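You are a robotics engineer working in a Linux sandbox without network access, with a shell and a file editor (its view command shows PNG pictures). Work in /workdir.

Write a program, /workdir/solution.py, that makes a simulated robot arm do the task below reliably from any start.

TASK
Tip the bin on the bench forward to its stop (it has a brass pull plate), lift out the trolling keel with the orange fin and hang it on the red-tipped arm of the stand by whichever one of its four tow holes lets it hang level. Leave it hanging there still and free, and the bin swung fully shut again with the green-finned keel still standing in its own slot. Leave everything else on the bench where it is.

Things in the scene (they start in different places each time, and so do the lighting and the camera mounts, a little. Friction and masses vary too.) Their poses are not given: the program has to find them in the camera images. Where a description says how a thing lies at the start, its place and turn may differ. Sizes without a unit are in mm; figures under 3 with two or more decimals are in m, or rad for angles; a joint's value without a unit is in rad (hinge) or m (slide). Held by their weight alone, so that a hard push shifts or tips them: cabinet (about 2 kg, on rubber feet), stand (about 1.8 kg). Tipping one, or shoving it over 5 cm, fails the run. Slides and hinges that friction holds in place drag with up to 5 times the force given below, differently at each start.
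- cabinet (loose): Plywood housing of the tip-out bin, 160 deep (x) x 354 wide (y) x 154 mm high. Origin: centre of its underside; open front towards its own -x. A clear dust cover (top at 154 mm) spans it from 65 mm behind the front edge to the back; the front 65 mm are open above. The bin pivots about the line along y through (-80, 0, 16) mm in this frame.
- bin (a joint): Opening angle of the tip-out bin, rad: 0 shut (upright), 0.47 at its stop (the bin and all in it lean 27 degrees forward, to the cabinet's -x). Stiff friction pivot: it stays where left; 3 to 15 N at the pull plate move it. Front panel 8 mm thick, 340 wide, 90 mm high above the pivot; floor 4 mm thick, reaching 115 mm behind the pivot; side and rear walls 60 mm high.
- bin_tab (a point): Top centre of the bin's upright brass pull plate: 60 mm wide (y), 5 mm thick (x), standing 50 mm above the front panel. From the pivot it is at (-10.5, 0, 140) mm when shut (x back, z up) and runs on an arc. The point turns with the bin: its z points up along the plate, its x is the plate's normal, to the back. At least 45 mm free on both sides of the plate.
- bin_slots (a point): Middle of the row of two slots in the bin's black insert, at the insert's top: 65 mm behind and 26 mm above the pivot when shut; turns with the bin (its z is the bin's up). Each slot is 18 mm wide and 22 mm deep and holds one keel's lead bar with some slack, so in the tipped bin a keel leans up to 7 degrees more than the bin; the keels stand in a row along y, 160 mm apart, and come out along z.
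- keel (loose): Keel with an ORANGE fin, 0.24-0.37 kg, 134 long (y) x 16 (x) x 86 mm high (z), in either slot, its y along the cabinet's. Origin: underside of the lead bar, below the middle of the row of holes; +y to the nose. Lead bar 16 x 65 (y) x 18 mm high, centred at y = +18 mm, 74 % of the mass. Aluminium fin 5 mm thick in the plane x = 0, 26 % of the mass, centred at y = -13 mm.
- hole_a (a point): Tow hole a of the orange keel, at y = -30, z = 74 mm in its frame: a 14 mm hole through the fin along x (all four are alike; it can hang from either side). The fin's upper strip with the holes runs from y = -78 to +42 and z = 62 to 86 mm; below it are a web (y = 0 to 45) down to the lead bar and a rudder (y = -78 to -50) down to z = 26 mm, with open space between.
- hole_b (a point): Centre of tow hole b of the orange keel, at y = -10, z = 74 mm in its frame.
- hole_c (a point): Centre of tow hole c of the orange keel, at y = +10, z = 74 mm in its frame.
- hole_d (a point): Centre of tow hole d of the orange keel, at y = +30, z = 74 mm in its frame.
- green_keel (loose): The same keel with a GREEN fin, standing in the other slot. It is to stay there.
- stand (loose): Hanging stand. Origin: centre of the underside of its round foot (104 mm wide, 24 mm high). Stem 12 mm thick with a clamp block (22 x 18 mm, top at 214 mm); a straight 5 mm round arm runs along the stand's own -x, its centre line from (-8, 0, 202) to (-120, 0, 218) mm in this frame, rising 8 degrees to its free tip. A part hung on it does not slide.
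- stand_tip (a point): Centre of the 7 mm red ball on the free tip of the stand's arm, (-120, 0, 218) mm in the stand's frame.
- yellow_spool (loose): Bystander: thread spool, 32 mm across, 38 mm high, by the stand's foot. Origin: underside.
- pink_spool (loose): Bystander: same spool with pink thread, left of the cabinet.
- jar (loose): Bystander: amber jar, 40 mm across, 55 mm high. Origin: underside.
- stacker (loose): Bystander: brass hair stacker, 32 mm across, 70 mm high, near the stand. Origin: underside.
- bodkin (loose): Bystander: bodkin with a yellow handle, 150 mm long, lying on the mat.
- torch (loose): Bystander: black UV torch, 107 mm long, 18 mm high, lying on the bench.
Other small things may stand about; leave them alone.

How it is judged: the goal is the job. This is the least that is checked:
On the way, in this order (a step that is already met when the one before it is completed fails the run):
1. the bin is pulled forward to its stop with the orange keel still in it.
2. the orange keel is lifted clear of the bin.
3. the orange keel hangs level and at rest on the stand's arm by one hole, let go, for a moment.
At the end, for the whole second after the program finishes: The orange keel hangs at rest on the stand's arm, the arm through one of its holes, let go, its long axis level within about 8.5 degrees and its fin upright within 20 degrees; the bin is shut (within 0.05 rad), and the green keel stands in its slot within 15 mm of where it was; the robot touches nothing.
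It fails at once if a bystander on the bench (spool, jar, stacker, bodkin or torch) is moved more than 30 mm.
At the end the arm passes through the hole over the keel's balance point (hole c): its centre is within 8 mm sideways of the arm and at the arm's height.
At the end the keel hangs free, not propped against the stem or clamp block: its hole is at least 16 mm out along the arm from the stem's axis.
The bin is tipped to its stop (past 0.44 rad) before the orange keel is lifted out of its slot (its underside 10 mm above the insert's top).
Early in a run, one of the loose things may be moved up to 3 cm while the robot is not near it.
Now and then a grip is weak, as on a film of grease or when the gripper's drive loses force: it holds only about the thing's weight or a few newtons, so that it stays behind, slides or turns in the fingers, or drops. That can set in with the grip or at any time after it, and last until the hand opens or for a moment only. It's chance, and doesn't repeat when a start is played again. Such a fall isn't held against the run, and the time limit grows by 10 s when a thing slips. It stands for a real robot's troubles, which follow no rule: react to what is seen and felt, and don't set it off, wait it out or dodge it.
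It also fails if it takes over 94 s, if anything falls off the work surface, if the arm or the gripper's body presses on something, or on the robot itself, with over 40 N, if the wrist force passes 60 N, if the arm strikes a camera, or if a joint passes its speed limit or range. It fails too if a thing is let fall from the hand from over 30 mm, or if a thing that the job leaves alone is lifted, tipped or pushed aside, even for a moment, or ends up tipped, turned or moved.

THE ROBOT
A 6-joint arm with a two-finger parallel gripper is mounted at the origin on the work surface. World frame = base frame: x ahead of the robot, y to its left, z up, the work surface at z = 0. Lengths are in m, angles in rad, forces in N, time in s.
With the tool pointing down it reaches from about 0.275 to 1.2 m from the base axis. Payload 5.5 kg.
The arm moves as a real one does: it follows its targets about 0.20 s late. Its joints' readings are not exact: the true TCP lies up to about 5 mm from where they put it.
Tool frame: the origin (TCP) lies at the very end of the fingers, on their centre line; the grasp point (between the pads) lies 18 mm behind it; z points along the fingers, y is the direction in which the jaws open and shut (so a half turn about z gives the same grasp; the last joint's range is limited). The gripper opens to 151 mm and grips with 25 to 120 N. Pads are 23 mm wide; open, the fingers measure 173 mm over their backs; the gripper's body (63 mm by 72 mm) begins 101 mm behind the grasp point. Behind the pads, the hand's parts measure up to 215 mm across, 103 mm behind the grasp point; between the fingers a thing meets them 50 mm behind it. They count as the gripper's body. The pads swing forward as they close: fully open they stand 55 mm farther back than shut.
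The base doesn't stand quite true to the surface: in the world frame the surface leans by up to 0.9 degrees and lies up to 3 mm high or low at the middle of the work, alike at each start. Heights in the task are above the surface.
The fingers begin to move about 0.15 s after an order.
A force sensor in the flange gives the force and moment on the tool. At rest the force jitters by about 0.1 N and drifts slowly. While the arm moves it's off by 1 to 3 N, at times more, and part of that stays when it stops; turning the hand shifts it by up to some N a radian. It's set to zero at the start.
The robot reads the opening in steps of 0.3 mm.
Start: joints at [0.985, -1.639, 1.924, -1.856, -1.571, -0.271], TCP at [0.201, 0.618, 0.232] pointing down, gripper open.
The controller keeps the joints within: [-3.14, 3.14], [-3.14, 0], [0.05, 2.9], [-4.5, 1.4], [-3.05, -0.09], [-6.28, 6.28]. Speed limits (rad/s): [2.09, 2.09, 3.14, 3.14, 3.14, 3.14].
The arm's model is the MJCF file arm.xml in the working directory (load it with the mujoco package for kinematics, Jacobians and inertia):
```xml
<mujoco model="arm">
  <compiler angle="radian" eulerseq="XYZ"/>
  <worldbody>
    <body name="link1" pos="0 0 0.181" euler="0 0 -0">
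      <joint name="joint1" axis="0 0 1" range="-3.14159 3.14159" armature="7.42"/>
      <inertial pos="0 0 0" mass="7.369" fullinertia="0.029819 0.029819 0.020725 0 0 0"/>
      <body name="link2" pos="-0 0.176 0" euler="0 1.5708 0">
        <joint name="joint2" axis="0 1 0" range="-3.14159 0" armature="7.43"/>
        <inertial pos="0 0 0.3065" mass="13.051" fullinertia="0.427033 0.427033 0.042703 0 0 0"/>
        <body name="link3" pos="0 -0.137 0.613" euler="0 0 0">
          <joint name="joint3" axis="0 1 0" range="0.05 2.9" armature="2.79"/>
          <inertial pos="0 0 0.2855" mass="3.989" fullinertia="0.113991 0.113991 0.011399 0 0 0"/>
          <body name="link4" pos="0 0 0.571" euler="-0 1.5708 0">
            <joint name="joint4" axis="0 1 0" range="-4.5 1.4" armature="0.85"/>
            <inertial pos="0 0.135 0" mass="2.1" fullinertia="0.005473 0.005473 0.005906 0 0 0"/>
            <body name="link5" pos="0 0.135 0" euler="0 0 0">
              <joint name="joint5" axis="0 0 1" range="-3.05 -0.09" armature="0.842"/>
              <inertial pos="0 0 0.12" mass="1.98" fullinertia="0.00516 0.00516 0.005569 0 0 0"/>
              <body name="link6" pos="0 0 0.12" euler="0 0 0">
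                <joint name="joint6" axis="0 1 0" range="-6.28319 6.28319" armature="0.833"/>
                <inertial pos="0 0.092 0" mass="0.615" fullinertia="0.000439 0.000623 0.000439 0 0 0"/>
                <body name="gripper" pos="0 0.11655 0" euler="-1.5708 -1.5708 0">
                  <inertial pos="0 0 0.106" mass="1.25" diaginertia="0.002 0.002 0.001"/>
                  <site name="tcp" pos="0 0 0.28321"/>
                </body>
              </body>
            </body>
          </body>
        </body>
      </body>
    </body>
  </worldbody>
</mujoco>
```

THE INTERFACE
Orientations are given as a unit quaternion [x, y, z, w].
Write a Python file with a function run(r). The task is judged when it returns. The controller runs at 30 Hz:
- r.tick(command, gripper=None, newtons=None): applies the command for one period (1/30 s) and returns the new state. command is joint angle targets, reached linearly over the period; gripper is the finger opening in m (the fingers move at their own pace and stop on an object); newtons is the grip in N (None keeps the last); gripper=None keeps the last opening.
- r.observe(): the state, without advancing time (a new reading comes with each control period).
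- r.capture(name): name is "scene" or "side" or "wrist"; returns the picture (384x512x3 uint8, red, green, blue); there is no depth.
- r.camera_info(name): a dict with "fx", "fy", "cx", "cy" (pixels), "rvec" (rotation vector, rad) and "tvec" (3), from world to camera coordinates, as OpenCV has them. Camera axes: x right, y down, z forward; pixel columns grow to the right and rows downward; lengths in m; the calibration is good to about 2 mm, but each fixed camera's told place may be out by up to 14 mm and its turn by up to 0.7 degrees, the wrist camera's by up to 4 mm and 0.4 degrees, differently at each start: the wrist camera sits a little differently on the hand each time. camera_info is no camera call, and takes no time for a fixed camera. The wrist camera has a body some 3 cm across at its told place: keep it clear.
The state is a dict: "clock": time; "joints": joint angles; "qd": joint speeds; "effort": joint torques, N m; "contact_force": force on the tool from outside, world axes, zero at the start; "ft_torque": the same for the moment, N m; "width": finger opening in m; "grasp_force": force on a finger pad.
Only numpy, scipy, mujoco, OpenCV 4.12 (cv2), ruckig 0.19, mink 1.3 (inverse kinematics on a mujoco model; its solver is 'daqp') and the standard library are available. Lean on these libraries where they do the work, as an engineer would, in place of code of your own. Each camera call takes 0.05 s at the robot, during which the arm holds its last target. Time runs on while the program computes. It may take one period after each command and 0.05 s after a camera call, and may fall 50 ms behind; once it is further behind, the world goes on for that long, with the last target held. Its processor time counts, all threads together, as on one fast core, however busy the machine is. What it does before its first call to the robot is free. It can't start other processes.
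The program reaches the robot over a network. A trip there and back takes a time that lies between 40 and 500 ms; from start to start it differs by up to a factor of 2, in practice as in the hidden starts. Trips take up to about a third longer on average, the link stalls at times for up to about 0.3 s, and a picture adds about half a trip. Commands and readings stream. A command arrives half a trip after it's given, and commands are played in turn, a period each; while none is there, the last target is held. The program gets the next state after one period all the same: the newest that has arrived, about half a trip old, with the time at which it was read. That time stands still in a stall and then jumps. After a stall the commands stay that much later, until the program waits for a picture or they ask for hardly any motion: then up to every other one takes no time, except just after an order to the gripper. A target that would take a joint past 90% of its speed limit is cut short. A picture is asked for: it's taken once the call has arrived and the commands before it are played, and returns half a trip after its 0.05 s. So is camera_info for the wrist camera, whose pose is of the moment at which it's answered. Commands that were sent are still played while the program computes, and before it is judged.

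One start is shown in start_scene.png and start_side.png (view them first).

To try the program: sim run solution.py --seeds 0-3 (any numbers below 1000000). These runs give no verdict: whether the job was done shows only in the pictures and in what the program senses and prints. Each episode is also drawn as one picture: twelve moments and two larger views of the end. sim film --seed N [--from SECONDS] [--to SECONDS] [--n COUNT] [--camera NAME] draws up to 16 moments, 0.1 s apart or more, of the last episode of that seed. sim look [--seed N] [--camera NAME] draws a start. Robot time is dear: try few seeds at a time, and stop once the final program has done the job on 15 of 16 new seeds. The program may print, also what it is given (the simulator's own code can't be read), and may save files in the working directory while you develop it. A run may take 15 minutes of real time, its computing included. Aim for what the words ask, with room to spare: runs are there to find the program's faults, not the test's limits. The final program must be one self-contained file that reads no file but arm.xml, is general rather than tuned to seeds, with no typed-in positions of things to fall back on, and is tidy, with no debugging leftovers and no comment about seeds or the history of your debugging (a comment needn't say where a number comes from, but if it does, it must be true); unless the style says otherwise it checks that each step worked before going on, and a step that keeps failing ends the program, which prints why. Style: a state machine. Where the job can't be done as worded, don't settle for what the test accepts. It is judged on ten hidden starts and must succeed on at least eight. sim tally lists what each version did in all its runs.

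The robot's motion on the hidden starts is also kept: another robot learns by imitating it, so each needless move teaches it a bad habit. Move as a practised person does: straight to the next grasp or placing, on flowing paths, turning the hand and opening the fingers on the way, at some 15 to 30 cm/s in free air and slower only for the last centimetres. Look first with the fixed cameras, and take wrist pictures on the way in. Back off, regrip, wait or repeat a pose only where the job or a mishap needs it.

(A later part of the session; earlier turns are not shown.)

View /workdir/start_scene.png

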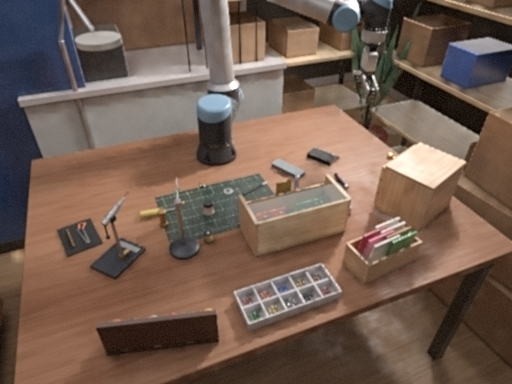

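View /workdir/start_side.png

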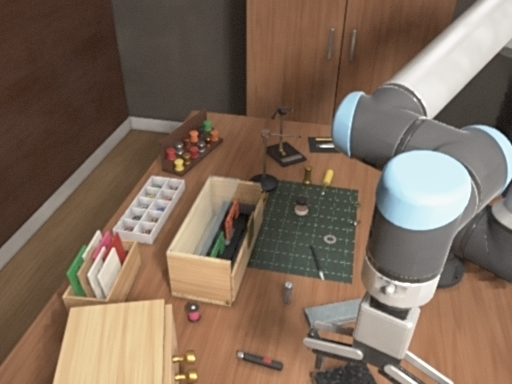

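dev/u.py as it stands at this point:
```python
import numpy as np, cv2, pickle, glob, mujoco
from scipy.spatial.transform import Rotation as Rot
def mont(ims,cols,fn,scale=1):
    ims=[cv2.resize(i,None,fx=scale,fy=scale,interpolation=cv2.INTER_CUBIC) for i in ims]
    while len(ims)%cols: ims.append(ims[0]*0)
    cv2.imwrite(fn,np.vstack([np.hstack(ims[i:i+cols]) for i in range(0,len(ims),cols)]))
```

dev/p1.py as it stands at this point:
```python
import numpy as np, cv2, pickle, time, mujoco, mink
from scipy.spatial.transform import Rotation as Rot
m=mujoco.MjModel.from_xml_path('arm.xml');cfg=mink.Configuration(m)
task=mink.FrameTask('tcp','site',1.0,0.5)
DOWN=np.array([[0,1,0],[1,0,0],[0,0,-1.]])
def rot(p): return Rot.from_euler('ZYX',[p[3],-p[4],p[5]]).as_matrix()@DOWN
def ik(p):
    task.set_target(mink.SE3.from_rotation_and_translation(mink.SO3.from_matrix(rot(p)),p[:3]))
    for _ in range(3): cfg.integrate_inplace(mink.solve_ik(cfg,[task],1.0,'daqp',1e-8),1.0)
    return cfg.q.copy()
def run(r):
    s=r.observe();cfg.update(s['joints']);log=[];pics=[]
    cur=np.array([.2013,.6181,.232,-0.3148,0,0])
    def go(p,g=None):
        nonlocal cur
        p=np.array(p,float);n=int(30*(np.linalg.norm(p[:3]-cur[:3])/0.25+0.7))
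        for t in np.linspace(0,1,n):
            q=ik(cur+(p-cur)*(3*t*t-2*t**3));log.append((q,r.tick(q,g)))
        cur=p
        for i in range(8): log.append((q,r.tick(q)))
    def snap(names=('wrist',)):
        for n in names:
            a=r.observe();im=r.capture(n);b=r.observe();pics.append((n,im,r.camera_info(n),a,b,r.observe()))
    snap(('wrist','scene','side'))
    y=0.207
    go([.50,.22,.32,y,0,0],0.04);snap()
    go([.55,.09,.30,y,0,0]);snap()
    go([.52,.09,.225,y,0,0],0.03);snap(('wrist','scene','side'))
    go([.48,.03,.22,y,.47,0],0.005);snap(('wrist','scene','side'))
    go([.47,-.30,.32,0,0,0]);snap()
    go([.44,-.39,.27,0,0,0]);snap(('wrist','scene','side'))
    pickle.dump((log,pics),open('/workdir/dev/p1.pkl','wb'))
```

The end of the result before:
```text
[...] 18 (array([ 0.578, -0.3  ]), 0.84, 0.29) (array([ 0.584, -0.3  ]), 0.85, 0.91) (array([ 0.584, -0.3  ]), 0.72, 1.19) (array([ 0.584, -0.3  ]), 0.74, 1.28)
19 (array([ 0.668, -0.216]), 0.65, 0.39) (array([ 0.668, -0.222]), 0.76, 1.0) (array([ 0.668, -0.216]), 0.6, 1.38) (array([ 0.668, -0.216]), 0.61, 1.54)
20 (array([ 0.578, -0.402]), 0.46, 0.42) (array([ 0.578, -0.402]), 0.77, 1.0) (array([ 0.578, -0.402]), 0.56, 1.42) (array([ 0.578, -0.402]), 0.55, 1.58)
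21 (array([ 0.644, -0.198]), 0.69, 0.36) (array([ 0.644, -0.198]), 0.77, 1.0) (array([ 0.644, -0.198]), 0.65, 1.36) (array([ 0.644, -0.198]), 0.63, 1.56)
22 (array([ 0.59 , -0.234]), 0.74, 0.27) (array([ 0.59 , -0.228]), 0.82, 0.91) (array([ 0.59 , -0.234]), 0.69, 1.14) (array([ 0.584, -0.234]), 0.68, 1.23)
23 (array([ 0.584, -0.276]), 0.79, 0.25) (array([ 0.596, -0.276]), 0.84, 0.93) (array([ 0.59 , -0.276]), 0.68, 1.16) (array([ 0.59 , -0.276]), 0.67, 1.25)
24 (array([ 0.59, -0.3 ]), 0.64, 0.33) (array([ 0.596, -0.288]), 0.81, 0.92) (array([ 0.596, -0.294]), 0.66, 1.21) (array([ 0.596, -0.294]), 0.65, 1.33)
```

```bash
cd /workdir; cat > solution.py <<'E'
"""Tip the bin, hang the orange keel on the stand by its balance hole, and shut the bin."""
import itertools

import cv2
import mink
import mujoco
import numpy as np
from scipy import ndimage, signal
from scipy.optimize import least_squares
from scipy.spatial.transform import Rotation

cv2.setNumThreads(1)
MM = 1e-3
RATE = 30


# ---------------------------------------------------------------- geometry

def frame(pose):
    """4x4 matrix of (x, y, z, yaw, lean, roll); trailing zeros may be left out."""
    pose = np.r_[pose, np.zeros(6 - len(pose))]
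    T = np.eye(4)
    T[:3, :3] = Rotation.from_euler("ZYX", pose[3:] * [1, -1, 1]).as_matrix()
    T[:3, 3] = pose[:3]
    return T


def pose_of(T):
    return np.r_[T[:3, 3], Rotation.from_matrix(T[:3, :3]).as_euler("ZYX") * [1, -1, 1]]


def offset(x=0, y=0, z=0, lean=0, roll=0):
    """A frame shifted by millimetres and turned by radians."""
    return frame([x * MM, y * MM, z * MM, 0, lean, roll])


def apply(T, points):
    return np.asarray(points) @ T[:3, :3].T + T[:3, 3]


def span(centre, reach, step):
    n = round(reach / step)
    return centre + step * np.arange(-n, n + 1)


def grid(*axes):
    return np.stack(np.meshgrid(*axes, indexing="ij"), -1)


def peak(scores, *axes):
    return [axis[i] for axis, i in zip(axes, np.unravel_index(scores.argmax(), scores.shape))]


class Shape:
    """Edges (polylines, sampled at a spacing) and the solid boxes that can hide them, in mm."""

    def __init__(self, lines, boxes=(), spacing=10):
        points, tangents = [], []
        for line in lines:
            for a, b in itertools.pairwise(np.array(line, float)):
                length = np.linalg.norm(b - a)
                n = max(1, round(length / spacing))
                points += [a + (b - a) * (i + 0.5) / n for i in range(n)]
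                tangents += [(b - a) / length] * n
        self.points, self.tangents = np.array(points) * MM, np.array(tangents)
        self.boxes = np.array(boxes, float).reshape(-1, 3, 2) * MM

    def hides(self, T, eye, points):
        inverse = np.linalg.inv(T)
        eye, points = apply(inverse, eye), apply(inverse, points)
        slabs = self.boxes + [0.2 * MM, -0.2 * MM] - eye[:, None]
        t = np.sort(slabs / (points - eye + 1e-12)[:, None, :, None])
        enter, leave = t[..., 0].max(-1), t[..., 1].min(-1)
        return ((enter < leave) & (enter < 1) & (leave > 0)).any(-1)


def rectangle(x0, x1, y0, y1, z):
    return [(x0, y0, z), (x1, y0, z), (x1, y1, z), (x0, y1, z), (x0, y0, z)]


CABINET_OUTLINE = Shape(
    [rectangle(-80, 80, -177, 177, 152)[:4], rectangle(-80, 80, -177, 177, 0), [(-88, -170, 106), (-88, 170, 106)]]
    + [[(x, y, 0), (x, y, 152)] for x in (-80, 80) for y in (-177, 177)],
    [(-80, 80, -177, 177, 0, 152)], 40)
CABINET = Shape(
    [[(x, y, 150) for x, y in ((-80, -165), (-80, -177), (80, -177), (80, 177), (-80, 177),
                               (-80, 165), (72, 165), (72, -165), (-80, -165))],
     [(-15, -165, 152), (-15, 165, 152)]],
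    [(-80, 80, 165, 177, 0, 150), (-80, 80, -177, -165, 0, 150), (72, 80, -177, 177, 0, 150)], 14)
PANEL = Shape([rectangle(-8, 0, -170, 170, 90)], [(-8, 0, -170, 170, 0, 90)], 14)
PLATE = Shape([rectangle(-13, -8, -30, 30, 140)] + [[(-13, y, 90), (-13, y, 140)] for y in (-30, 30)],
              [(-13, -8, -30, 30, 70, 140)], 6)
FIN_PROFILE = [(0, 18), (0, 62), (-50, 62), (-50, 26), (-78, 26), (-78, 86), (42, 86), (42, 62), (45, 62), (45, 18)]
FIN_BOXES = [(-2.5, 2.5, -78, 42, 62, 86), (-2.5, 2.5, 0, 45, 18, 62), (-2.5, 2.5, -78, -50, 26, 62),
             (-8, 8, -14.5, 50.5, 0, 18)]
FIN = Shape([[(x, y, z) for y, z in FIN_PROFILE] for x in (-2.5, 2.5)]
            + [[(-2.5, y, 86), (2.5, y, 86)] for y in (-78, 42)], FIN_BOXES, 5)
FOOT = Shape([[(52 * np.cos(a), 52 * np.sin(a), 5) for a in np.linspace(0, 2 * np.pi, 17)]], spacing=30)
STEM = Shape([[(0, 0, 30), (0, 0, 200)]], spacing=15)
ROD_AXIS = Shape([[(-12, 0, 202.6), (-120, 0, 218)]], spacing=8)
ROD_AND_BLOCK = Shape([[(-14, y, 202.9), (-114, y, 217.1)] for y in (-2.5, 2.5)]
                      + [rectangle(-11, 11, -9, 9, 214)], spacing=6)

PIVOT = offset(-80, 0, 16)
BIN_STOP = 0.47
SLOT_X, SLOT_Y, SLOT_FLOOR = 65, 80, 4
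HOLE = np.array([0, 10, 74]) * MM
TIP = np.array([-120, 0, 218]) * MM
ROD_SLOPE = 16 / 112
BALL_RADIUS = 3.5 * MM
TOOL = np.array([[0, 1, 0, 0], [1, 0, 0, 0], [0, 0, -1, 0], [0, 0, 0, 1.0]])


def bin_frame(cabinet, angle):
    return cabinet @ PIVOT @ offset(lean=angle)


def cabinet_parts(pose, angle=0.0):
    cabinet = frame(pose)
    tipped = bin_frame(cabinet, angle)
    return [(CABINET, cabinet), (PANEL, tipped), (PLATE, tipped)]


# ---------------------------------------------------------------- vision

class View:
    """A picture, its camera, and the pixels of it that the hand leaves free."""

    def __init__(self, image, K, camera):
        self.image = image.astype(np.float32)
        self.K, self.camera, self.eye = K, camera, camera[:3, 3]
        self.P = K @ np.linalg.inv(camera)[:3]
        self.free = np.ones(image.shape[:2], np.float32)

    def project(self, points):
        c = points @ self.P[:, :3].T + self.P[:, 3]
        return c[..., :2] / c[..., 2:]

    def ray(self, uv):
        d = self.camera[:3, :3] @ np.linalg.solve(self.K, np.r_[uv, 1])
        return d / np.linalg.norm(d)

    def at_height(self, uv, z):
        d = self.ray(uv)
        return self.eye + d * (z - self.eye[2]) / d[2]

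    def blank(self, corners):
        cv2.fillConvexPoly(self.free, cv2.convexHull(np.int32(self.project(corners).round())), 0)

    def sample(self, uv, image=None):
        uv = uv.astype(np.float32)
        return cv2.remap(self.image if image is None else image, uv[..., 0], uv[..., 1], cv2.INTER_LINEAR)

    def shows(self, uv):
        return self.sample(uv[None], self.free)[0] > 0.99

    def edge_field(self, blur):
        """Edge direction at each pixel as a doubled-angle vector whose length saturates with contrast."""
        gx, gy = (cv2.Sobel(self.image, -1, *d, scale=1 / 8) for d in ((1, 0), (0, 1)))
        xx, yy, xy = (cv2.transform(a * b, np.ones((1, 3))) for a, b in ((gx, gx), (gy, gy), (gx, gy)))
        field = np.dstack([yy - xx, -2 * xy]) * (self.free / (xx + yy + 250))[..., None]
        return cv2.GaussianBlur(field, None, blur)

    def edge_score(self, field, parts, shifts=np.zeros((1, 3))):
        """How well the visible edges of the parts lie along picture edges, for each shift of the parts."""
        points, tangents = placed(parts)
        seen = unhidden(parts, points, self.eye)
        A = self.P[:, :3]
        c = np.float32(A @ points[seen].T + self.P[:, 3:])[:, None] + np.float32(A @ shifts.T)[..., None]
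        d = np.float32(A @ tangents[seen].T)
        u, v = c[0] / c[2], c[1] / c[2]
        du, dv = d[0] - u * d[2], d[1] - v * d[2]
        f = cv2.remap(field, u, v, cv2.INTER_LINEAR)
        return ((f[..., 0] * (du * du - dv * dv) + 2 * f[..., 1] * du * dv) / (du * du + dv * dv)).mean(1)


def placed(parts):
    return (np.vstack([apply(T, shape.points) for shape, T in parts]),
            np.vstack([shape.tangents @ T[:3, :3].T for shape, T in parts]))


def unhidden(parts, points, eye):
    return ~np.any([shape.hides(T, eye, points) for shape, T in parts], 0)


def scan(view, model, xs, ys, yaws, blur):
    """Edge scores of a model standing on the bench, over a grid of places and turns."""
    field = view.edge_field(blur)
    middle = np.array([xs.mean(), ys.mean(), 0])
    shifts = grid(xs, ys, [0]).reshape(-1, 3) - middle
    return np.dstack([view.edge_score(field, model(np.r_[middle, yaw]), shifts).reshape(len(xs), -1)
                      for yaw in yaws])


def nearest_edges(view, uv, normals, reach):
    """Signed distance along each normal to the likeliest picture edge, and whether there is one."""
    steps = span(0, reach + 1, 0.25)
    line = uv[:, None] + steps[:, None] * normals[:, None]
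    along = (normals[:, ::-1] * [1, -1])[:, None]
    profile = np.mean([view.sample(line + k * along) for k in (-1, 0, 1)], 0)
    slope = 4 * np.linalg.norm(ndimage.gaussian_filter1d(profile, 2.5, axis=1, order=1, mode="nearest"), axis=2)
    inner, at = slope[:, 1:-1], steps[1:-1]
    crest = (inner >= slope[:, :-2]) & (inner > slope[:, 2:]) & (abs(at) <= reach)
    merit = crest * np.minimum(inner, 40) * np.exp(-0.5 * (at / reach) ** 2)
    rows, best = np.arange(len(uv)), merit.argmax(1)
    a, b, c = (slope[rows, best + k] for k in range(3))
    return at[best] + 0.125 * (a - c) / np.minimum(a - 2 * b + c, -1e-6), merit[rows, best] > 6


def fit(view, model, start, spread, prior=None, reaches=(3.5, 2.5, 1.5)):
    """Refine the parameters of a model on the picture's edges.

    `spread` is how far each parameter is expected to lie from `prior`. Returns the parameters
    and the share of the visible model edges that the picture confirms.
    """
    prior = np.array(start if prior is None else prior, float)
    x = (start - prior) / spread
    for reach in reaches:
        parts = model(prior + x * spread)
        points, tangents = placed(parts)
        uv = view.project(points)
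        normals = (view.project(points + MM * tangents) - uv)[:, ::-1] * [1, -1]
        normals /= np.linalg.norm(normals, axis=1, keepdims=True)
        seen = np.flatnonzero(unhidden(parts, points, view.eye)
                              & view.shows(uv + reach * normals) & view.shows(uv - reach * normals))
        if len(seen) < 8:
            return prior, 0.0
        distance, found = nearest_edges(view, uv[seen], normals[seen], reach)
        used = seen[found]
        edges = uv[used] + distance[found, None] * normals[used]

        def misses(x):
            return ((view.project(placed(model(prior + x * spread))[0][used]) - edges) * normals[used]).sum(1)

        def cost(x):
            e = misses(x) / 0.5
            return np.r_[np.sign(e) * np.sqrt(np.log1p(e * e)), x]

        x = least_squares(cost, x, ftol=1e-3, max_nfev=8).x
    return prior + x * spread, (abs(misses(x)) < 0.8).sum() / len(seen)


def redness(colour):
    r, g, b = np.moveaxis(colour, -1, 0)
    return (r - 2 * g + b) / (r + g + b + 60)


BENCH_X, BENCH_Y = (0.65, 0.33), (0.0, 0.6)


def survey_cabinet(views):
    axes = span(*BENCH_X, 0.015), span(*BENCH_Y, 0.015), span(0, 0.6, 0.075)
    scores = [scan(v, lambda p: [(CABINET_OUTLINE, frame(p))], *axes, 2.0) for v in views]
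    total = sum(ndimage.maximum_filter(s, (3, 3, 1)) + s / 2 for s in scores)
    x, y, yaw = peak(total, *axes)
    return np.array([x, y, 0, yaw, 0, 0]), total.max()


def survey_stand(scene):
    cell = 6 * MM
    xs, ys = span(*BENCH_X, cell), span(*BENCH_Y, cell)
    plan = scene.sample(scene.project(grid(xs, ys, [8 * MM])[:, :, 0]))
    warmth = (plan[..., 0] - plan[..., 2]) / (plan[..., 0] + 30)
    score = scan(scene, lambda p: [(FOOT, frame(p)), (STEM, frame(p))], xs, ys, [0], 1.2)[..., 0]
    for a in np.arange(12) * np.pi / 6:
        outside, inside = (ndimage.shift(warmth, np.array([np.cos(a), np.sin(a)]) * radius / cell, order=1,
                                         mode="nearest") for radius in (64 * MM, 40 * MM))
        score += np.clip((outside - inside) / 0.12, -1, 1) / 12
    x, y = peak(score, xs, ys)
    axes = span(x, 0.012, 0.003), span(y, 0.012, 0.003), span(0, 0.6, 0.04)
    x, y, yaw = peak(scan(scene, lambda p: [(s, frame(p)) for s in (FOOT, STEM, ROD_AXIS)], *axes, 1.0), *axes)
    return np.array([x, y, 0, yaw, 0, 0]), score.max()


def find_cabinet(view, guess):
    axes = span(guess[0], 0.056, 0.004), span(guess[1], 0.056, 0.004), span(guess[3], 0.175, 0.025)
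    x, y, yaw = peak(scan(view, cabinet_parts, *axes, 1.5), *axes)
    return fit(view, cabinet_parts, [x, y, 0, yaw, 0, 0], [0.01, 0.01, 0.004, 0.05, 0.008, 0.008])


def find_bin(view, cabinet):
    """Cabinet pose and bin angle, the cabinet being within some millimetres of where it was."""
    field = view.edge_field(1.5)
    shifts = grid(span(0, 0.012, 0.002), span(0, 0.012, 0.004), [0]).reshape(-1, 3)
    shift = shifts[view.edge_score(field, [(CABINET, frame(cabinet))], shifts).argmax()]
    cabinet = cabinet + np.r_[shift, 0, 0, 0]
    angles = np.arange(-0.03, BIN_STOP + 0.04, 0.015)
    angle = max(angles, key=lambda a: view.edge_score(field, cabinet_parts(cabinet, a)[1:])[0])
    p, support = fit(view, lambda p: cabinet_parts(p[:6], p[6]), np.r_[cabinet, angle],
                     [0.004, 0.004, 0.003, 0.02, 0.005, 0.005, 0.03])
    return p[:6], p[6], support


def slot_colours(view, tipped):
    """For the slots at -y and +y: how much redder than green the fin in it is."""
    colours = []
    for side in (-1, 1):
        points = apply(tipped, grid(span(SLOT_X - 4, 10, 2), span(side * SLOT_Y, 45, 5), [70, 85]).reshape(-1, 3) * MM)
        uv = view.project(points)
        r, g, _ = view.sample(uv[None])[0].T
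        excess = (r - g) / (r + g + 40) * view.shows(uv)
        colours.append(np.percentile(excess, 95) + np.percentile(excess, 5))
    return np.array(colours)


def find_keel(view, tipped, side):
    """The keel in its slot, as (x, y, z, yaw, lean, roll) in the bin's frame."""
    field = view.edge_field(1.2)
    ys, leans = span(side * SLOT_Y * MM, 0.024, 0.002), np.arange(-0.04, 0.17, 0.02)
    shifts = ys[:, None] * tipped[:3, 1]
    scores = np.array([view.edge_score(field, [(FIN, tipped @ offset(SLOT_X, 0, SLOT_FLOOR, lean))], shifts)
                       for lean in leans])
    lean, y = peak(scores, leans, ys)
    return fit(view, lambda p: [(FIN, tipped @ frame(p))], [SLOT_X * MM, y, SLOT_FLOOR * MM, 0, lean, 0],
               [0.002, 0.005, 0.002, 0.015, 0.04, 0.005])


def centre_ball(view, uv, radius):
    """Centre of a circle of this radius (pixels) on the ball's outline, away from the rod at its right."""
    angles = np.radians(np.linspace(65, 295, 20))
    normals = np.c_[np.cos(angles), np.sin(angles)]
    for reach in (2.0, 1.5, 1.5):
        distance, found = nearest_edges(view, uv + radius * normals, normals, reach)
        A = np.c_[normals, np.ones(len(normals))][found]
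        uv = uv + least_squares(lambda x: np.r_[A @ x - distance[found], x * [0.1, 0.1, 1]], np.zeros(3),
                                loss="soft_l1", f_scale=0.3).x[:2]
    return uv


def stand_at(tip, yaw):
    return frame(np.r_[tip, yaw]) @ frame(-TIP)


def find_tip(view, tip, yaw, reach):
    """Pixel of the red ball within `reach` of where it is expected, the arm's yaw, and their score."""
    depth = (tip - view.eye) @ view.camera[:3, 2]
    radius = view.K[0, 0] * BALL_RADIUS / depth
    red = redness(view.image)
    blob = (cv2.GaussianBlur(red, None, 0.6 * radius) - cv2.GaussianBlur(red, None, 1.6 * radius)) * view.free
    spots = np.argwhere((blob == cv2.dilate(blob, np.ones((9, 9)))) & (blob > 0.03))[:, ::-1]
    spots = [s for s in spots if np.linalg.norm(view.at_height(s, tip[2]) - tip) < reach]
    field = view.edge_field(1.0)
    best = (0.0, None, yaw)
    for spot in sorted(spots, key=lambda s: -blob[s[1], s[0]])[:3]:
        uv = centre_ball(view, spot.astype(float), radius)
        point, yaws = view.at_height(uv, tip[2]), span(yaw, 0.36, 0.012)
        scores = np.array([view.edge_score(field, [(ROD_AND_BLOCK, stand_at(point, a))])[0] for a in yaws])
        merit = scores.max() + 2 * min(blob[spot[1], spot[0]], 0.12)
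        if merit > best[0]:
            best = merit, uv, yaws[scores.argmax()]
    return best


def triangulate(sightings, guess):
    """The point seen at the given pixels; the guess settles what the views leave open."""
    def cost(p):
        return np.concatenate([(view.project(p) - uv) / 0.3 for view, uv in sightings] + [(p - guess) / [1, 1, 5 * MM]])
    return least_squares(cost, guess, x_scale=MM).x


# ---------------------------------------------------------------- robot

TRAVEL, NEAR, CAREFUL = 0.27, 0.12, 0.04
TURN_RATE = 0.8
SMOOTHING = signal.windows.hann(15)[1:-1] / 7
SETTLE_TICKS = 8


def intrinsics(info):
    return np.array([[info["fx"], 0, info["cx"]], [0, info["fy"], info["cy"]], [0, 0, 1]])


def camera_frame(info):
    T = np.eye(4)
    T[:3, :3], T[:3, 3] = Rotation.from_rotvec(info["rvec"]).as_matrix(), info["tvec"]
    return np.linalg.inv(T)


class Robot:
    def __init__(self, r):
        model = mujoco.MjModel.from_xml_path("arm.xml")
        self.solver, self.reader = mink.Configuration(model), mink.Configuration(model)
        self.reach = mink.FrameTask("tcp", "site", position_cost=1.0, orientation_cost=0.5)
        self.r = r
        self.state = r.observe()
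        self.solver.update(self.state["joints"])
        self.target = self.hand()
        self.K = self.mount = None

    def hand(self):
        self.reader.update(self.state["joints"])
        return self.reader.get_transform_frame_to_world("tcp", "site").as_matrix() @ TOOL

    def step(self, hand):
        self.reach.set_target(mink.SE3.from_matrix(hand @ TOOL))
        for _ in range(2):
            self.solver.integrate_inplace(mink.solve_ik(self.solver, [self.reach], 1.0, "daqp", 1e-6), 1.0)
        self.target = hand
        self.state = self.r.tick(self.solver.q)

    def hold(self, ticks):
        for _ in range(ticks):
            self.state = self.r.tick(self.solver.q)

    def fingers(self, width, newtons=None):
        self.state = self.r.tick(self.solver.q, width, newtons)

    def move(self, *legs, stop=None):
        """Flow through (hand frame, speed) legs, rounding the corners. False if `stop` ended it early."""
        poses = np.array([pose_of(self.target)] + [pose_of(T) for T, _ in legs])
        change = np.diff(poses, axis=0)
        times = np.maximum(np.linalg.norm(change[:, :3], axis=1) / [speed for _, speed in legs],
                           np.linalg.norm(change[:, 3:], axis=1) / TURN_RATE)
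        knots = np.r_[0, np.cumsum(times)] * RATE
        ticks = np.arange(2 - len(SMOOTHING), knots[-1] + len(SMOOTHING))
        for pose in np.transpose([np.convolve(np.interp(ticks, knots, axis), SMOOTHING, "valid") for axis in poses.T]):
            self.step(frame(pose))
            if stop and stop():
                return False
        return True

    def fixed_view(self, name):
        info = self.r.camera_info(name)
        return View(self.r.capture(name), intrinsics(info), camera_frame(info))

    def calibrate(self):
        """Place the wrist camera on the hand, correcting it sideways by the mirror axis of the open fingers."""
        info = self.r.camera_info("wrist")
        self.K, self.mount = intrinsics(info), np.linalg.inv(self.hand()) @ camera_frame(info)
        view = View(self.r.capture("wrist"), self.K, self.mount)
        pads = np.array([0, 0, 58 * MM])
        u, v = view.project(pads)
        grey = cv2.GaussianBlur(np.log(view.image.mean(2) + 20), None, 0.8)
        slopes = np.tanh(cv2.Sobel(grey, -1, 1, 0, scale=2.0))[round(v) - 22:round(v) + 22]
        doubled = np.arange(round(2 * u) - 24, round(2 * u) + 25)
        symmetry = -sum(np.convolve(row, row) for row in slopes)[doubled]
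        self.mount[0, 3] -= view.at_height([doubled[symmetry.argmax()] / 2, v], pads[2])[0]

    def wrist_view(self):
        self.hold(SETTLE_TICKS)
        image = self.r.capture("wrist")
        self.state = self.r.observe()
        hand, gap = self.hand(), self.state["width"] / MM / 2
        view = View(image, self.K, hand @ self.mount)
        boxes = [((-38, 38), (-32, 32), (112, 170))]
        for side in (-1, 1):
            boxes += [(side * np.array([gap, gap + 13]), (-13, 13), (-2, 50)),
                      (side * np.array([gap + 3, gap + 36]), (-21, 21), (55, 75)),
                      (side * np.array([min(gap + 3, 8), 48]), (-21, 21), (100, 125))]
        corners = [apply(hand, grid(*box).reshape(-1, 3) * MM) for box in boxes]
        for group in ([0], [1], [2, 3], [4], [5, 6]):
            view.blank(np.vstack([corners[i] for i in group]))
        return view


# ---------------------------------------------------------------- the job

HOOK_OPENING = 26
HOOK_HEIGHT = 121
GRASP = offset(0, -18, 57)


def run(r):
    bot = Robot(r)
    scene, side = bot.fixed_view("scene"), bot.fixed_view("side")
    bot.calibrate()
    cab, s1 = survey_cabinet([scene, side])
    stand, s2 = survey_stand(scene)
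    np.set_printoptions(precision=4, suppress=True, linewidth=200)
    print(cab, s1, stand, s2, bot.mount[:3, 3])
    bot.fingers(HOOK_OPENING * MM, 80)
    bot.move((frame(cab) @ offset(-125, -10, 245), TRAVEL))
    view = bot.wrist_view()
    cab, s = find_cabinet(view, cab)
    C = frame(cab)
    cols = slot_colours(view, bin_frame(C, 0))
    print(cab, s, cols)
    sd = (-1, 1)[cols.argmax()]

    def hook(a):
        return bin_frame(C, a) @ offset(-8, 0, HOOK_HEIGHT, -0.6 * a) @ offset(-HOOK_OPENING / 2)
    bot.move((C @ offset(-92, 0, 172), TRAVEL), (C @ offset(-94, 0, 138), NEAR), (hook(0), CAREFUL),
             *[(hook(a), 0.07) for a in np.linspace(0.05, 0.42, 8)], (hook(0.48), 0.02))
    bot.hold(15)
    B = bin_frame(C, BIN_STOP)
    bot.move((hook(0.48) @ offset(2, 0, 5), CAREFUL), (hook(0.48) @ offset(-1, 0, 40), NEAR),
             (B @ offset(25, sd * SLOT_Y - 60, 165), TRAVEL))
    view = bot.wrist_view()
    cab, angle, s = find_bin(view, cab)
    C = frame(cab)
    B = bin_frame(C, angle)
    keel, s2 = find_keel(view, B, sd)
    print(cab, angle, s, keel, s2, slot_colours(view, B))
    if angle < 0.44 or s2 < 0.5:
        return
    G = B @ frame(keel * [1, 1, 1, 0, 0.3, 0]) @ GRASP
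    bot.move((G @ offset(-3, 0, 48), TRAVEL), (G, 0.08))
    bot.fingers(0.0, 80)
    bot.hold(25)
    bot.wrist_view()
    tip, yaw = apply(frame(stand), TIP), stand[3]
    held = np.linalg.inv(GRASP)

    def thread(along, up=0, side=0):
        return frame(np.r_[tip, yaw]) @ offset(along, side, up - along * ROD_SLOPE) @ frame(-HOLE) @ np.linalg.inv(held)
    up = G @ offset(0, 0, 85)
    top = C @ offset(-110, keel[1] / MM - 30, 245, 0.15)
    bot.move((G @ offset(0, 0, 25), 0.08), (up, 0.2), (top, TRAVEL), (thread(-95, 15), TRAVEL))
    sights = []
    for nxt in (-20, 35, None):
        view = bot.wrist_view()
        m, uv, yaw = find_tip(view, tip, yaw, 0.07)
        sights.append((view, uv))
        tip = triangulate(sights, np.r_[tip[:2], TIP[2]])
        print(m, uv, yaw, tip, [v.project(tip) - u for v, u in sights], bot.state["width"])
        if nxt == -20:
            bot.move((thread(-20), NEAR))
        if nxt == 35:
            bot.fixed_view("scene"), bot.fixed_view("side")
            bot.move((thread(5), 0.025), (thread(35), CAREFUL))
    bot.move((thread(35, -3.5), CAREFUL))
    bot.fingers(HOOK_OPENING * MM)
    bot.hold(15)
    bot.wrist_view()

    def push(a):
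        return bin_frame(C, a) @ offset(-13, 0, 140, -a) @ offset(HOOK_OPENING / 2, 0, -16)
    bot.move((thread(35, 45), NEAR), (push(angle) @ offset(-6, -40, 90), TRAVEL), (push(angle) @ offset(-6, 0, 35), TRAVEL),
             (push(angle) @ offset(-4), NEAR), *[(push(a), 0.07) for a in np.linspace(angle, 0.05, 8)], (push(-0.005), 0.02))
    bot.hold(15)
    bot.move((push(0) @ offset(-4, 0, 5), CAREFUL), (push(0) @ offset(-6, 0, 35), NEAR), (C @ offset(-125, -10, 245), TRAVEL))
    print(find_bin(bot.wrist_view(), cab))
    bot.fixed_view("scene"), bot.fixed_view("side")
E
cat > dev/mkrec.sh <<'E'
#!/bin/bash
# builds dev/rec.py = solution.py + recorder
cd /workdir
cat ${1:-solution.py} > dev/rec.py
cat >> dev/rec.py <<'F'

import pickle, time, os, hashlib
_run = run
class _Rec:
    def __init__(s, r): s.r = r; s.log = []
    def tick(s, q, gripper=None, newtons=None):
        st = s.r.tick(q, gripper, newtons); s.log.append(('tick', np.array(q), gripper, st)); return st
    def observe(s):
        st = s.r.observe(); s.log.append(('obs', st)); return st
    def capture(s, n):
        im = s.r.capture(n); s.log.append(('cap', n, im)); return im
    def camera_info(s, n):
        c = s.r.camera_info(n); s.log.append(('info', n, c)); return c
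def run(r):
    R = _Rec(r)
    try: _run(R)
    finally:
        fn = '/workdir/dev/rec/%d.pkl' % (time.time() * 10 % 1e7)
        pickle.dump(R.log, open(fn, 'wb')); print('rec', os.path.basename(fn))
F
E
chmod +x dev/mkrec.sh; mkdir -p dev/rec; dev/mkrec.sh
cat > dev/t7.py <<'E'
import sys;sys.path.insert(0,'/workdir')
import os;os.chdir('/workdir')
from u import *
from solution import *
np.set_printoptions(precision=4,suppress=True,linewidth=200)
log,pics=pickle.load(open('dev/p1.pkl','rb'))
W=[p for p in pics if p[0]=='wrist']
class R:
    k=0
    def observe(s): return W[s.k][5]
    def tick(s,*a): return W[s.k][5]
    def capture(s,n): return W[s.k][1]
    def camera_info(s,n): return W[s.k][2]
r=R();b=Robot(r);b.calibrate();print(b.mount[:3,3]);V=[]
for r.k in range(1,7): V.append(b.wrist_view())
for v in V[:4]:
    c,s=find_cabinet(v,[.58,.12,0,.2]);print(c,s,slot_colours(v,bin_frame(frame(c),0)),find_bin(v,c))
print(find_keel(V[3],bin_frame(frame(c),0),-1),find_keel(V[3],bin_frame(frame(c),0),1))
print(find_tip(V[5],np.array([.47,-.33,.218]),-.2,.07))
mont([(v.image*(.5+.5*v.free[...,None]))[...,::-1].astype(np.uint8) for v in V],3,'dev/m1.png',1.2)
E
python dev/t7.py
```

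View /workdir/dev/m1.png

```text
[0.0039 0.0803 0.2239]
[0.6044 0.1109 0.0011 0.2357 0.0095 0.0028] 0.7887323943661971 [ 0.     -0.0576] (array([0.6032, 0.111 , 0.0029, 0.2322, 0.0095, 0.0036]), np.float64(0.024637256167678666), np.float64(0.9130434782608695))
[ 0.5997  0.1062  0.005   0.2314 -0.0065  0.0001] 0.7327586206896551 [ 0.1888 -0.0583] (array([ 0.5988,  0.1057,  0.007 ,  0.2296, -0.009 , -0.0007]), np.float64(-0.008549422655666442), np.float64(0.7719298245614035))
[ 0.6065  0.0923  0.0023  0.2362  0.0164 -0.0023] 0.6754385964912281 [ 0.    -0.107] (array([ 0.6087,  0.0833,  0.0027,  0.2348,  0.0189, -0.0036]), np.float64(-0.0027842749109521963), np.float64(0.6033057851239669))
[ 0.5973  0.1093  0.0042  0.2357 -0.002  -0.0023] 0.8230088495575221 [ 0.2828 -0.0943] (array([ 0.5989,  0.1091,  0.0026,  0.2354, -0.0054, -0.0027]), np.float64(0.01345172543638554), np.float64(0.8938053097345132))
(array([ 0.0636, -0.0724,  0.0054, -0.0065, -0.0056, -0.0047]), np.float64(0.8311688311688312)) (array([ 0.0642,  0.0888,  0.0049, -0.0106, -0.0035, -0.0005]), np.float64(0.85))
(np.float32(0.7379189), array([293.8697, 121.1448]), np.float64(-0.272))
```

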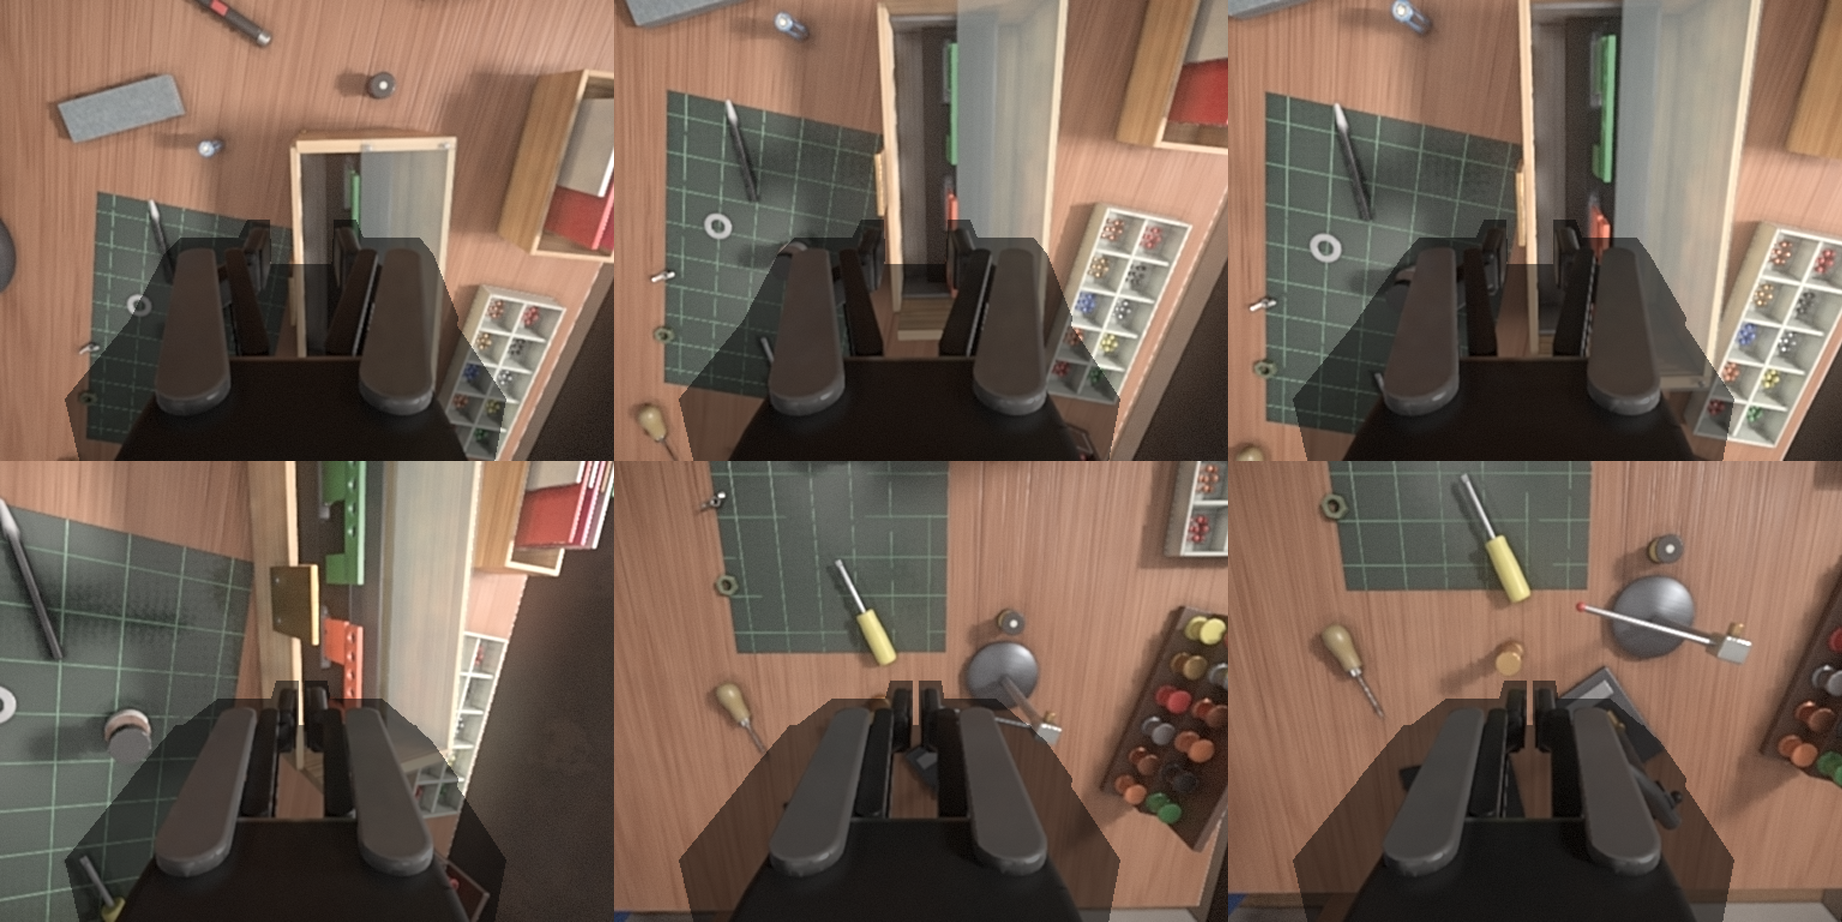

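```bash
cd /workdir; python - <<'E'
s=open('solution.py').read()
a=s.index("        boxes = [((-38, 38)");b=s.index("        return view\n\n\n# ---------------------------------------------------------------- the job")
s=s[:a]+'''        pad = grid((gap, gap + 14), (-13, 14), (-2, 40))
        link = np.r_[grid((gap + 9, gap + 34), (-15, 22), (62, 66)), grid((7, 33), (-15, 20), (130, 155))]
        body = grid((-34, 34), (0, 18), (135, 165))
        for part in (pad, link, body):
            for side in (-1, 1):
                view.blank(apply(hand, part.reshape(-1, 3) * [side, 1, 1] * MM))
'''+s[b:]
open('solution.py','w').write(s)
E
python dev/t7.py
```

View /workdir/dev/m1.png

```text
[0.0039 0.0803 0.2239]
[ 0.602   0.1092 -0.0002  0.2323 -0.0166 -0.0029] 0.75 [ 0.    -0.063] (array([ 0.601 ,  0.11  ,  0.0031,  0.2343, -0.0123,  0.0009]), np.float64(0.01673059893414898), np.float64(0.8031496062992126))
[ 0.5989  0.1093  0.0049  0.2313 -0.0071 -0.0007] 0.6911764705882353 [ 0.1974 -0.0585] (array([ 0.5978,  0.1106,  0.0069,  0.2307, -0.0095, -0.0009]), np.float64(-0.007161667644298464), np.float64(0.7720588235294118))
[ 0.6047  0.0988  0.0024  0.2334  0.0152 -0.0063] 0.6690647482014388 [ 0.     -0.1075] (array([ 0.6012,  0.1115,  0.0033,  0.2326,  0.0153, -0.0075]), np.float64(-0.004965976959885911), np.float64(0.7372262773722628))
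[ 0.5963  0.1091  0.005   0.2316 -0.0054 -0.0055] 0.848 [ 0.281  -0.0914] (array([ 0.5974,  0.1086,  0.0039,  0.2286, -0.0094, -0.0091]), np.float64(0.011287910583725871), np.float64(0.9285714285714286))
(array([ 0.0643, -0.0724,  0.0059, -0.0056,  0.0038, -0.004 ]), np.float64(0.8589743589743589)) (array([ 0.0646,  0.0883,  0.0049, -0.0094,  0.0009, -0.0011]), np.float64(0.8723404255319149))
(np.float32(0.7379189), array([293.8697, 121.1448]), np.float64(-0.272))
```

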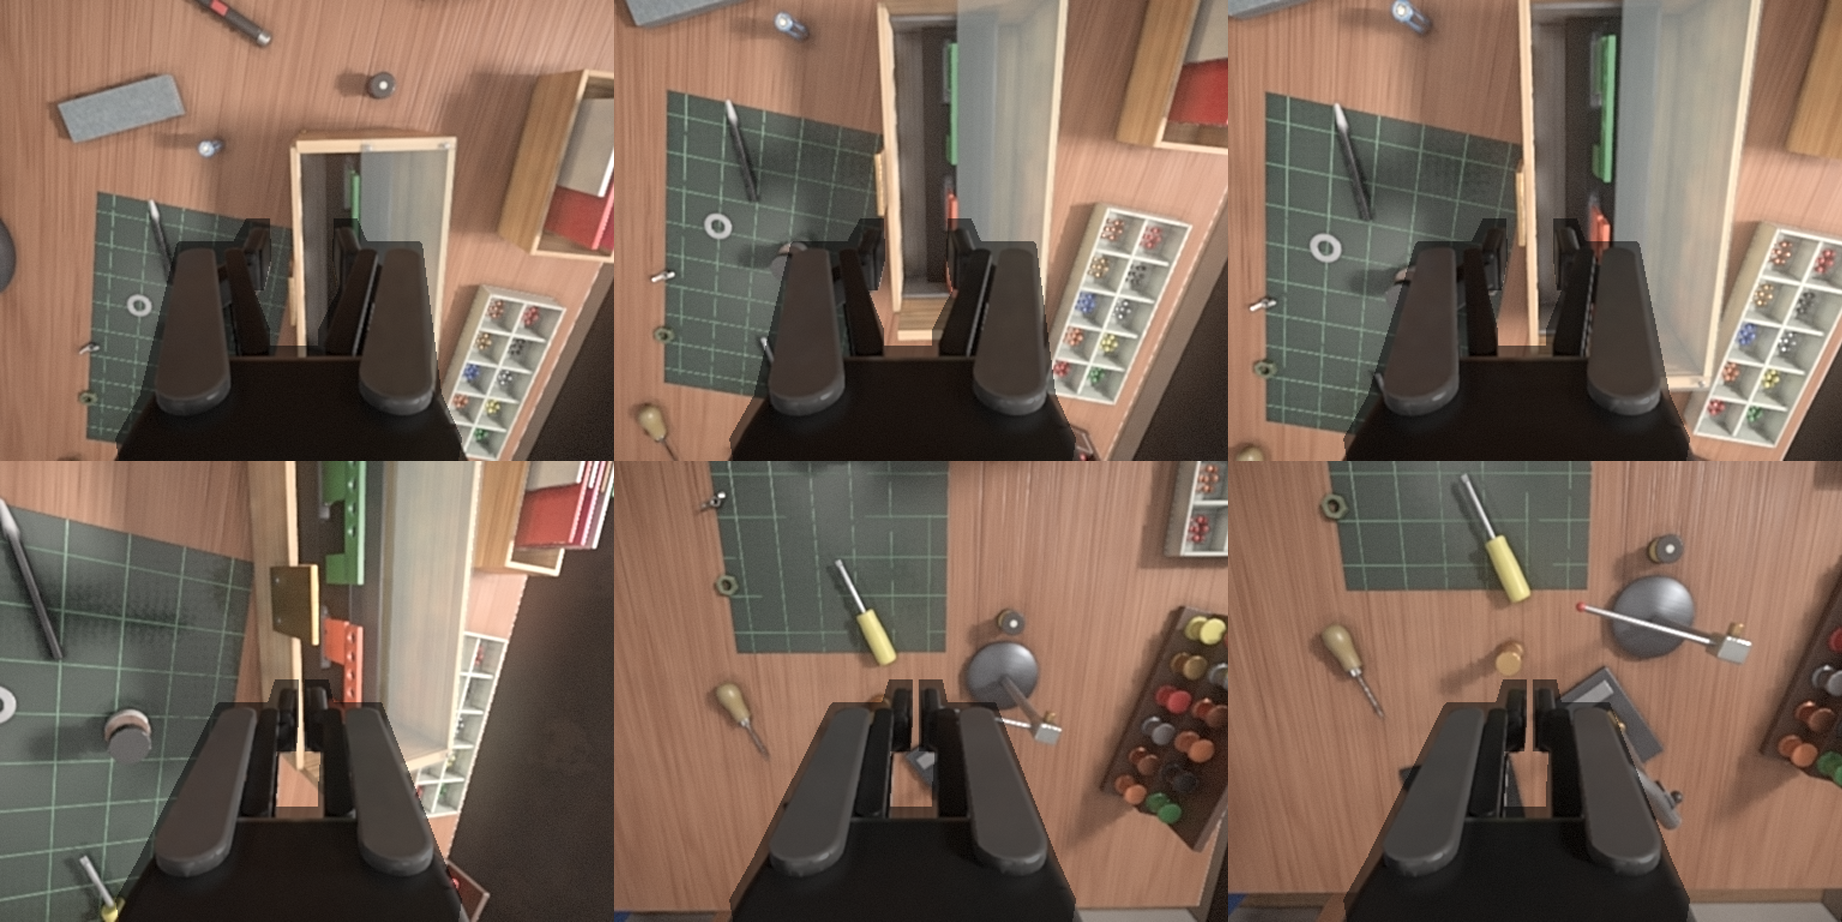

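```bash
cd /workdir; dev/mkrec.sh; sim run dev/rec.py --seeds 1
```

```text
seed 1: ran (30.5 s, 0.37 s of it while the program computed)
  peaks (forces smoothed over 0.04 s; joint_speed as a share of its limit): {'wrist_N': 15.91, 'joint_speed': 0.42}
  printed:
    [0.59  0.12  0.    0.225 0.    0.   ] 1.3134892 [ 0.605 -0.369  0.    -0.36   0.     0.   ] 1.4017009 [0.0039 0.0803 0.2239]
    [ 0.6015  0.1101  0.0028  0.2343  0.0119 -0.0022] 0.746031746031746 [ 0.276  -0.1091]
    [ 0.5954  0.1081  0.0031  0.2315 -0.0124 -0.0056] 0.45027611958146363 0.8064516129032258 [ 0.0629 -0.0727  0.0053 -0.0043 -0.0272 -0.0015] 0.8411214953271028 [0.3603 0.    ]
    0.6643926 [359.4104 181.5004] -0.264 [ 0.4758 -0.3378  0.218 ] [array([ 0., -0.])] 0.002184
    0.6783072 [280.2212 167.566 ] -0.264 [ 0.4757 -0.3369  0.2194] [array([ 0.1002, -0.545 ]), array([-0.1324,  0.4679])] 0.002184
    0.62991905 [204.1259 173.5692] -0.264 [ 0.4769 -0.3402  0.2103] [array([-0.9309, -0.5392]), array([1.7045, 1.3091]), array([-0.8959, -0.7329])] 0.002184
    (array([ 0.5977,  0.1092,  0.0038,  0.2309,  0.0046, -0.004 ]), np.float64(0.0016270646590283624), np.float64(0.784))
    rec 2183930.pkl
seed 1 drawn, picture: /workdir/pics/film_3_1.png
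1 run
```

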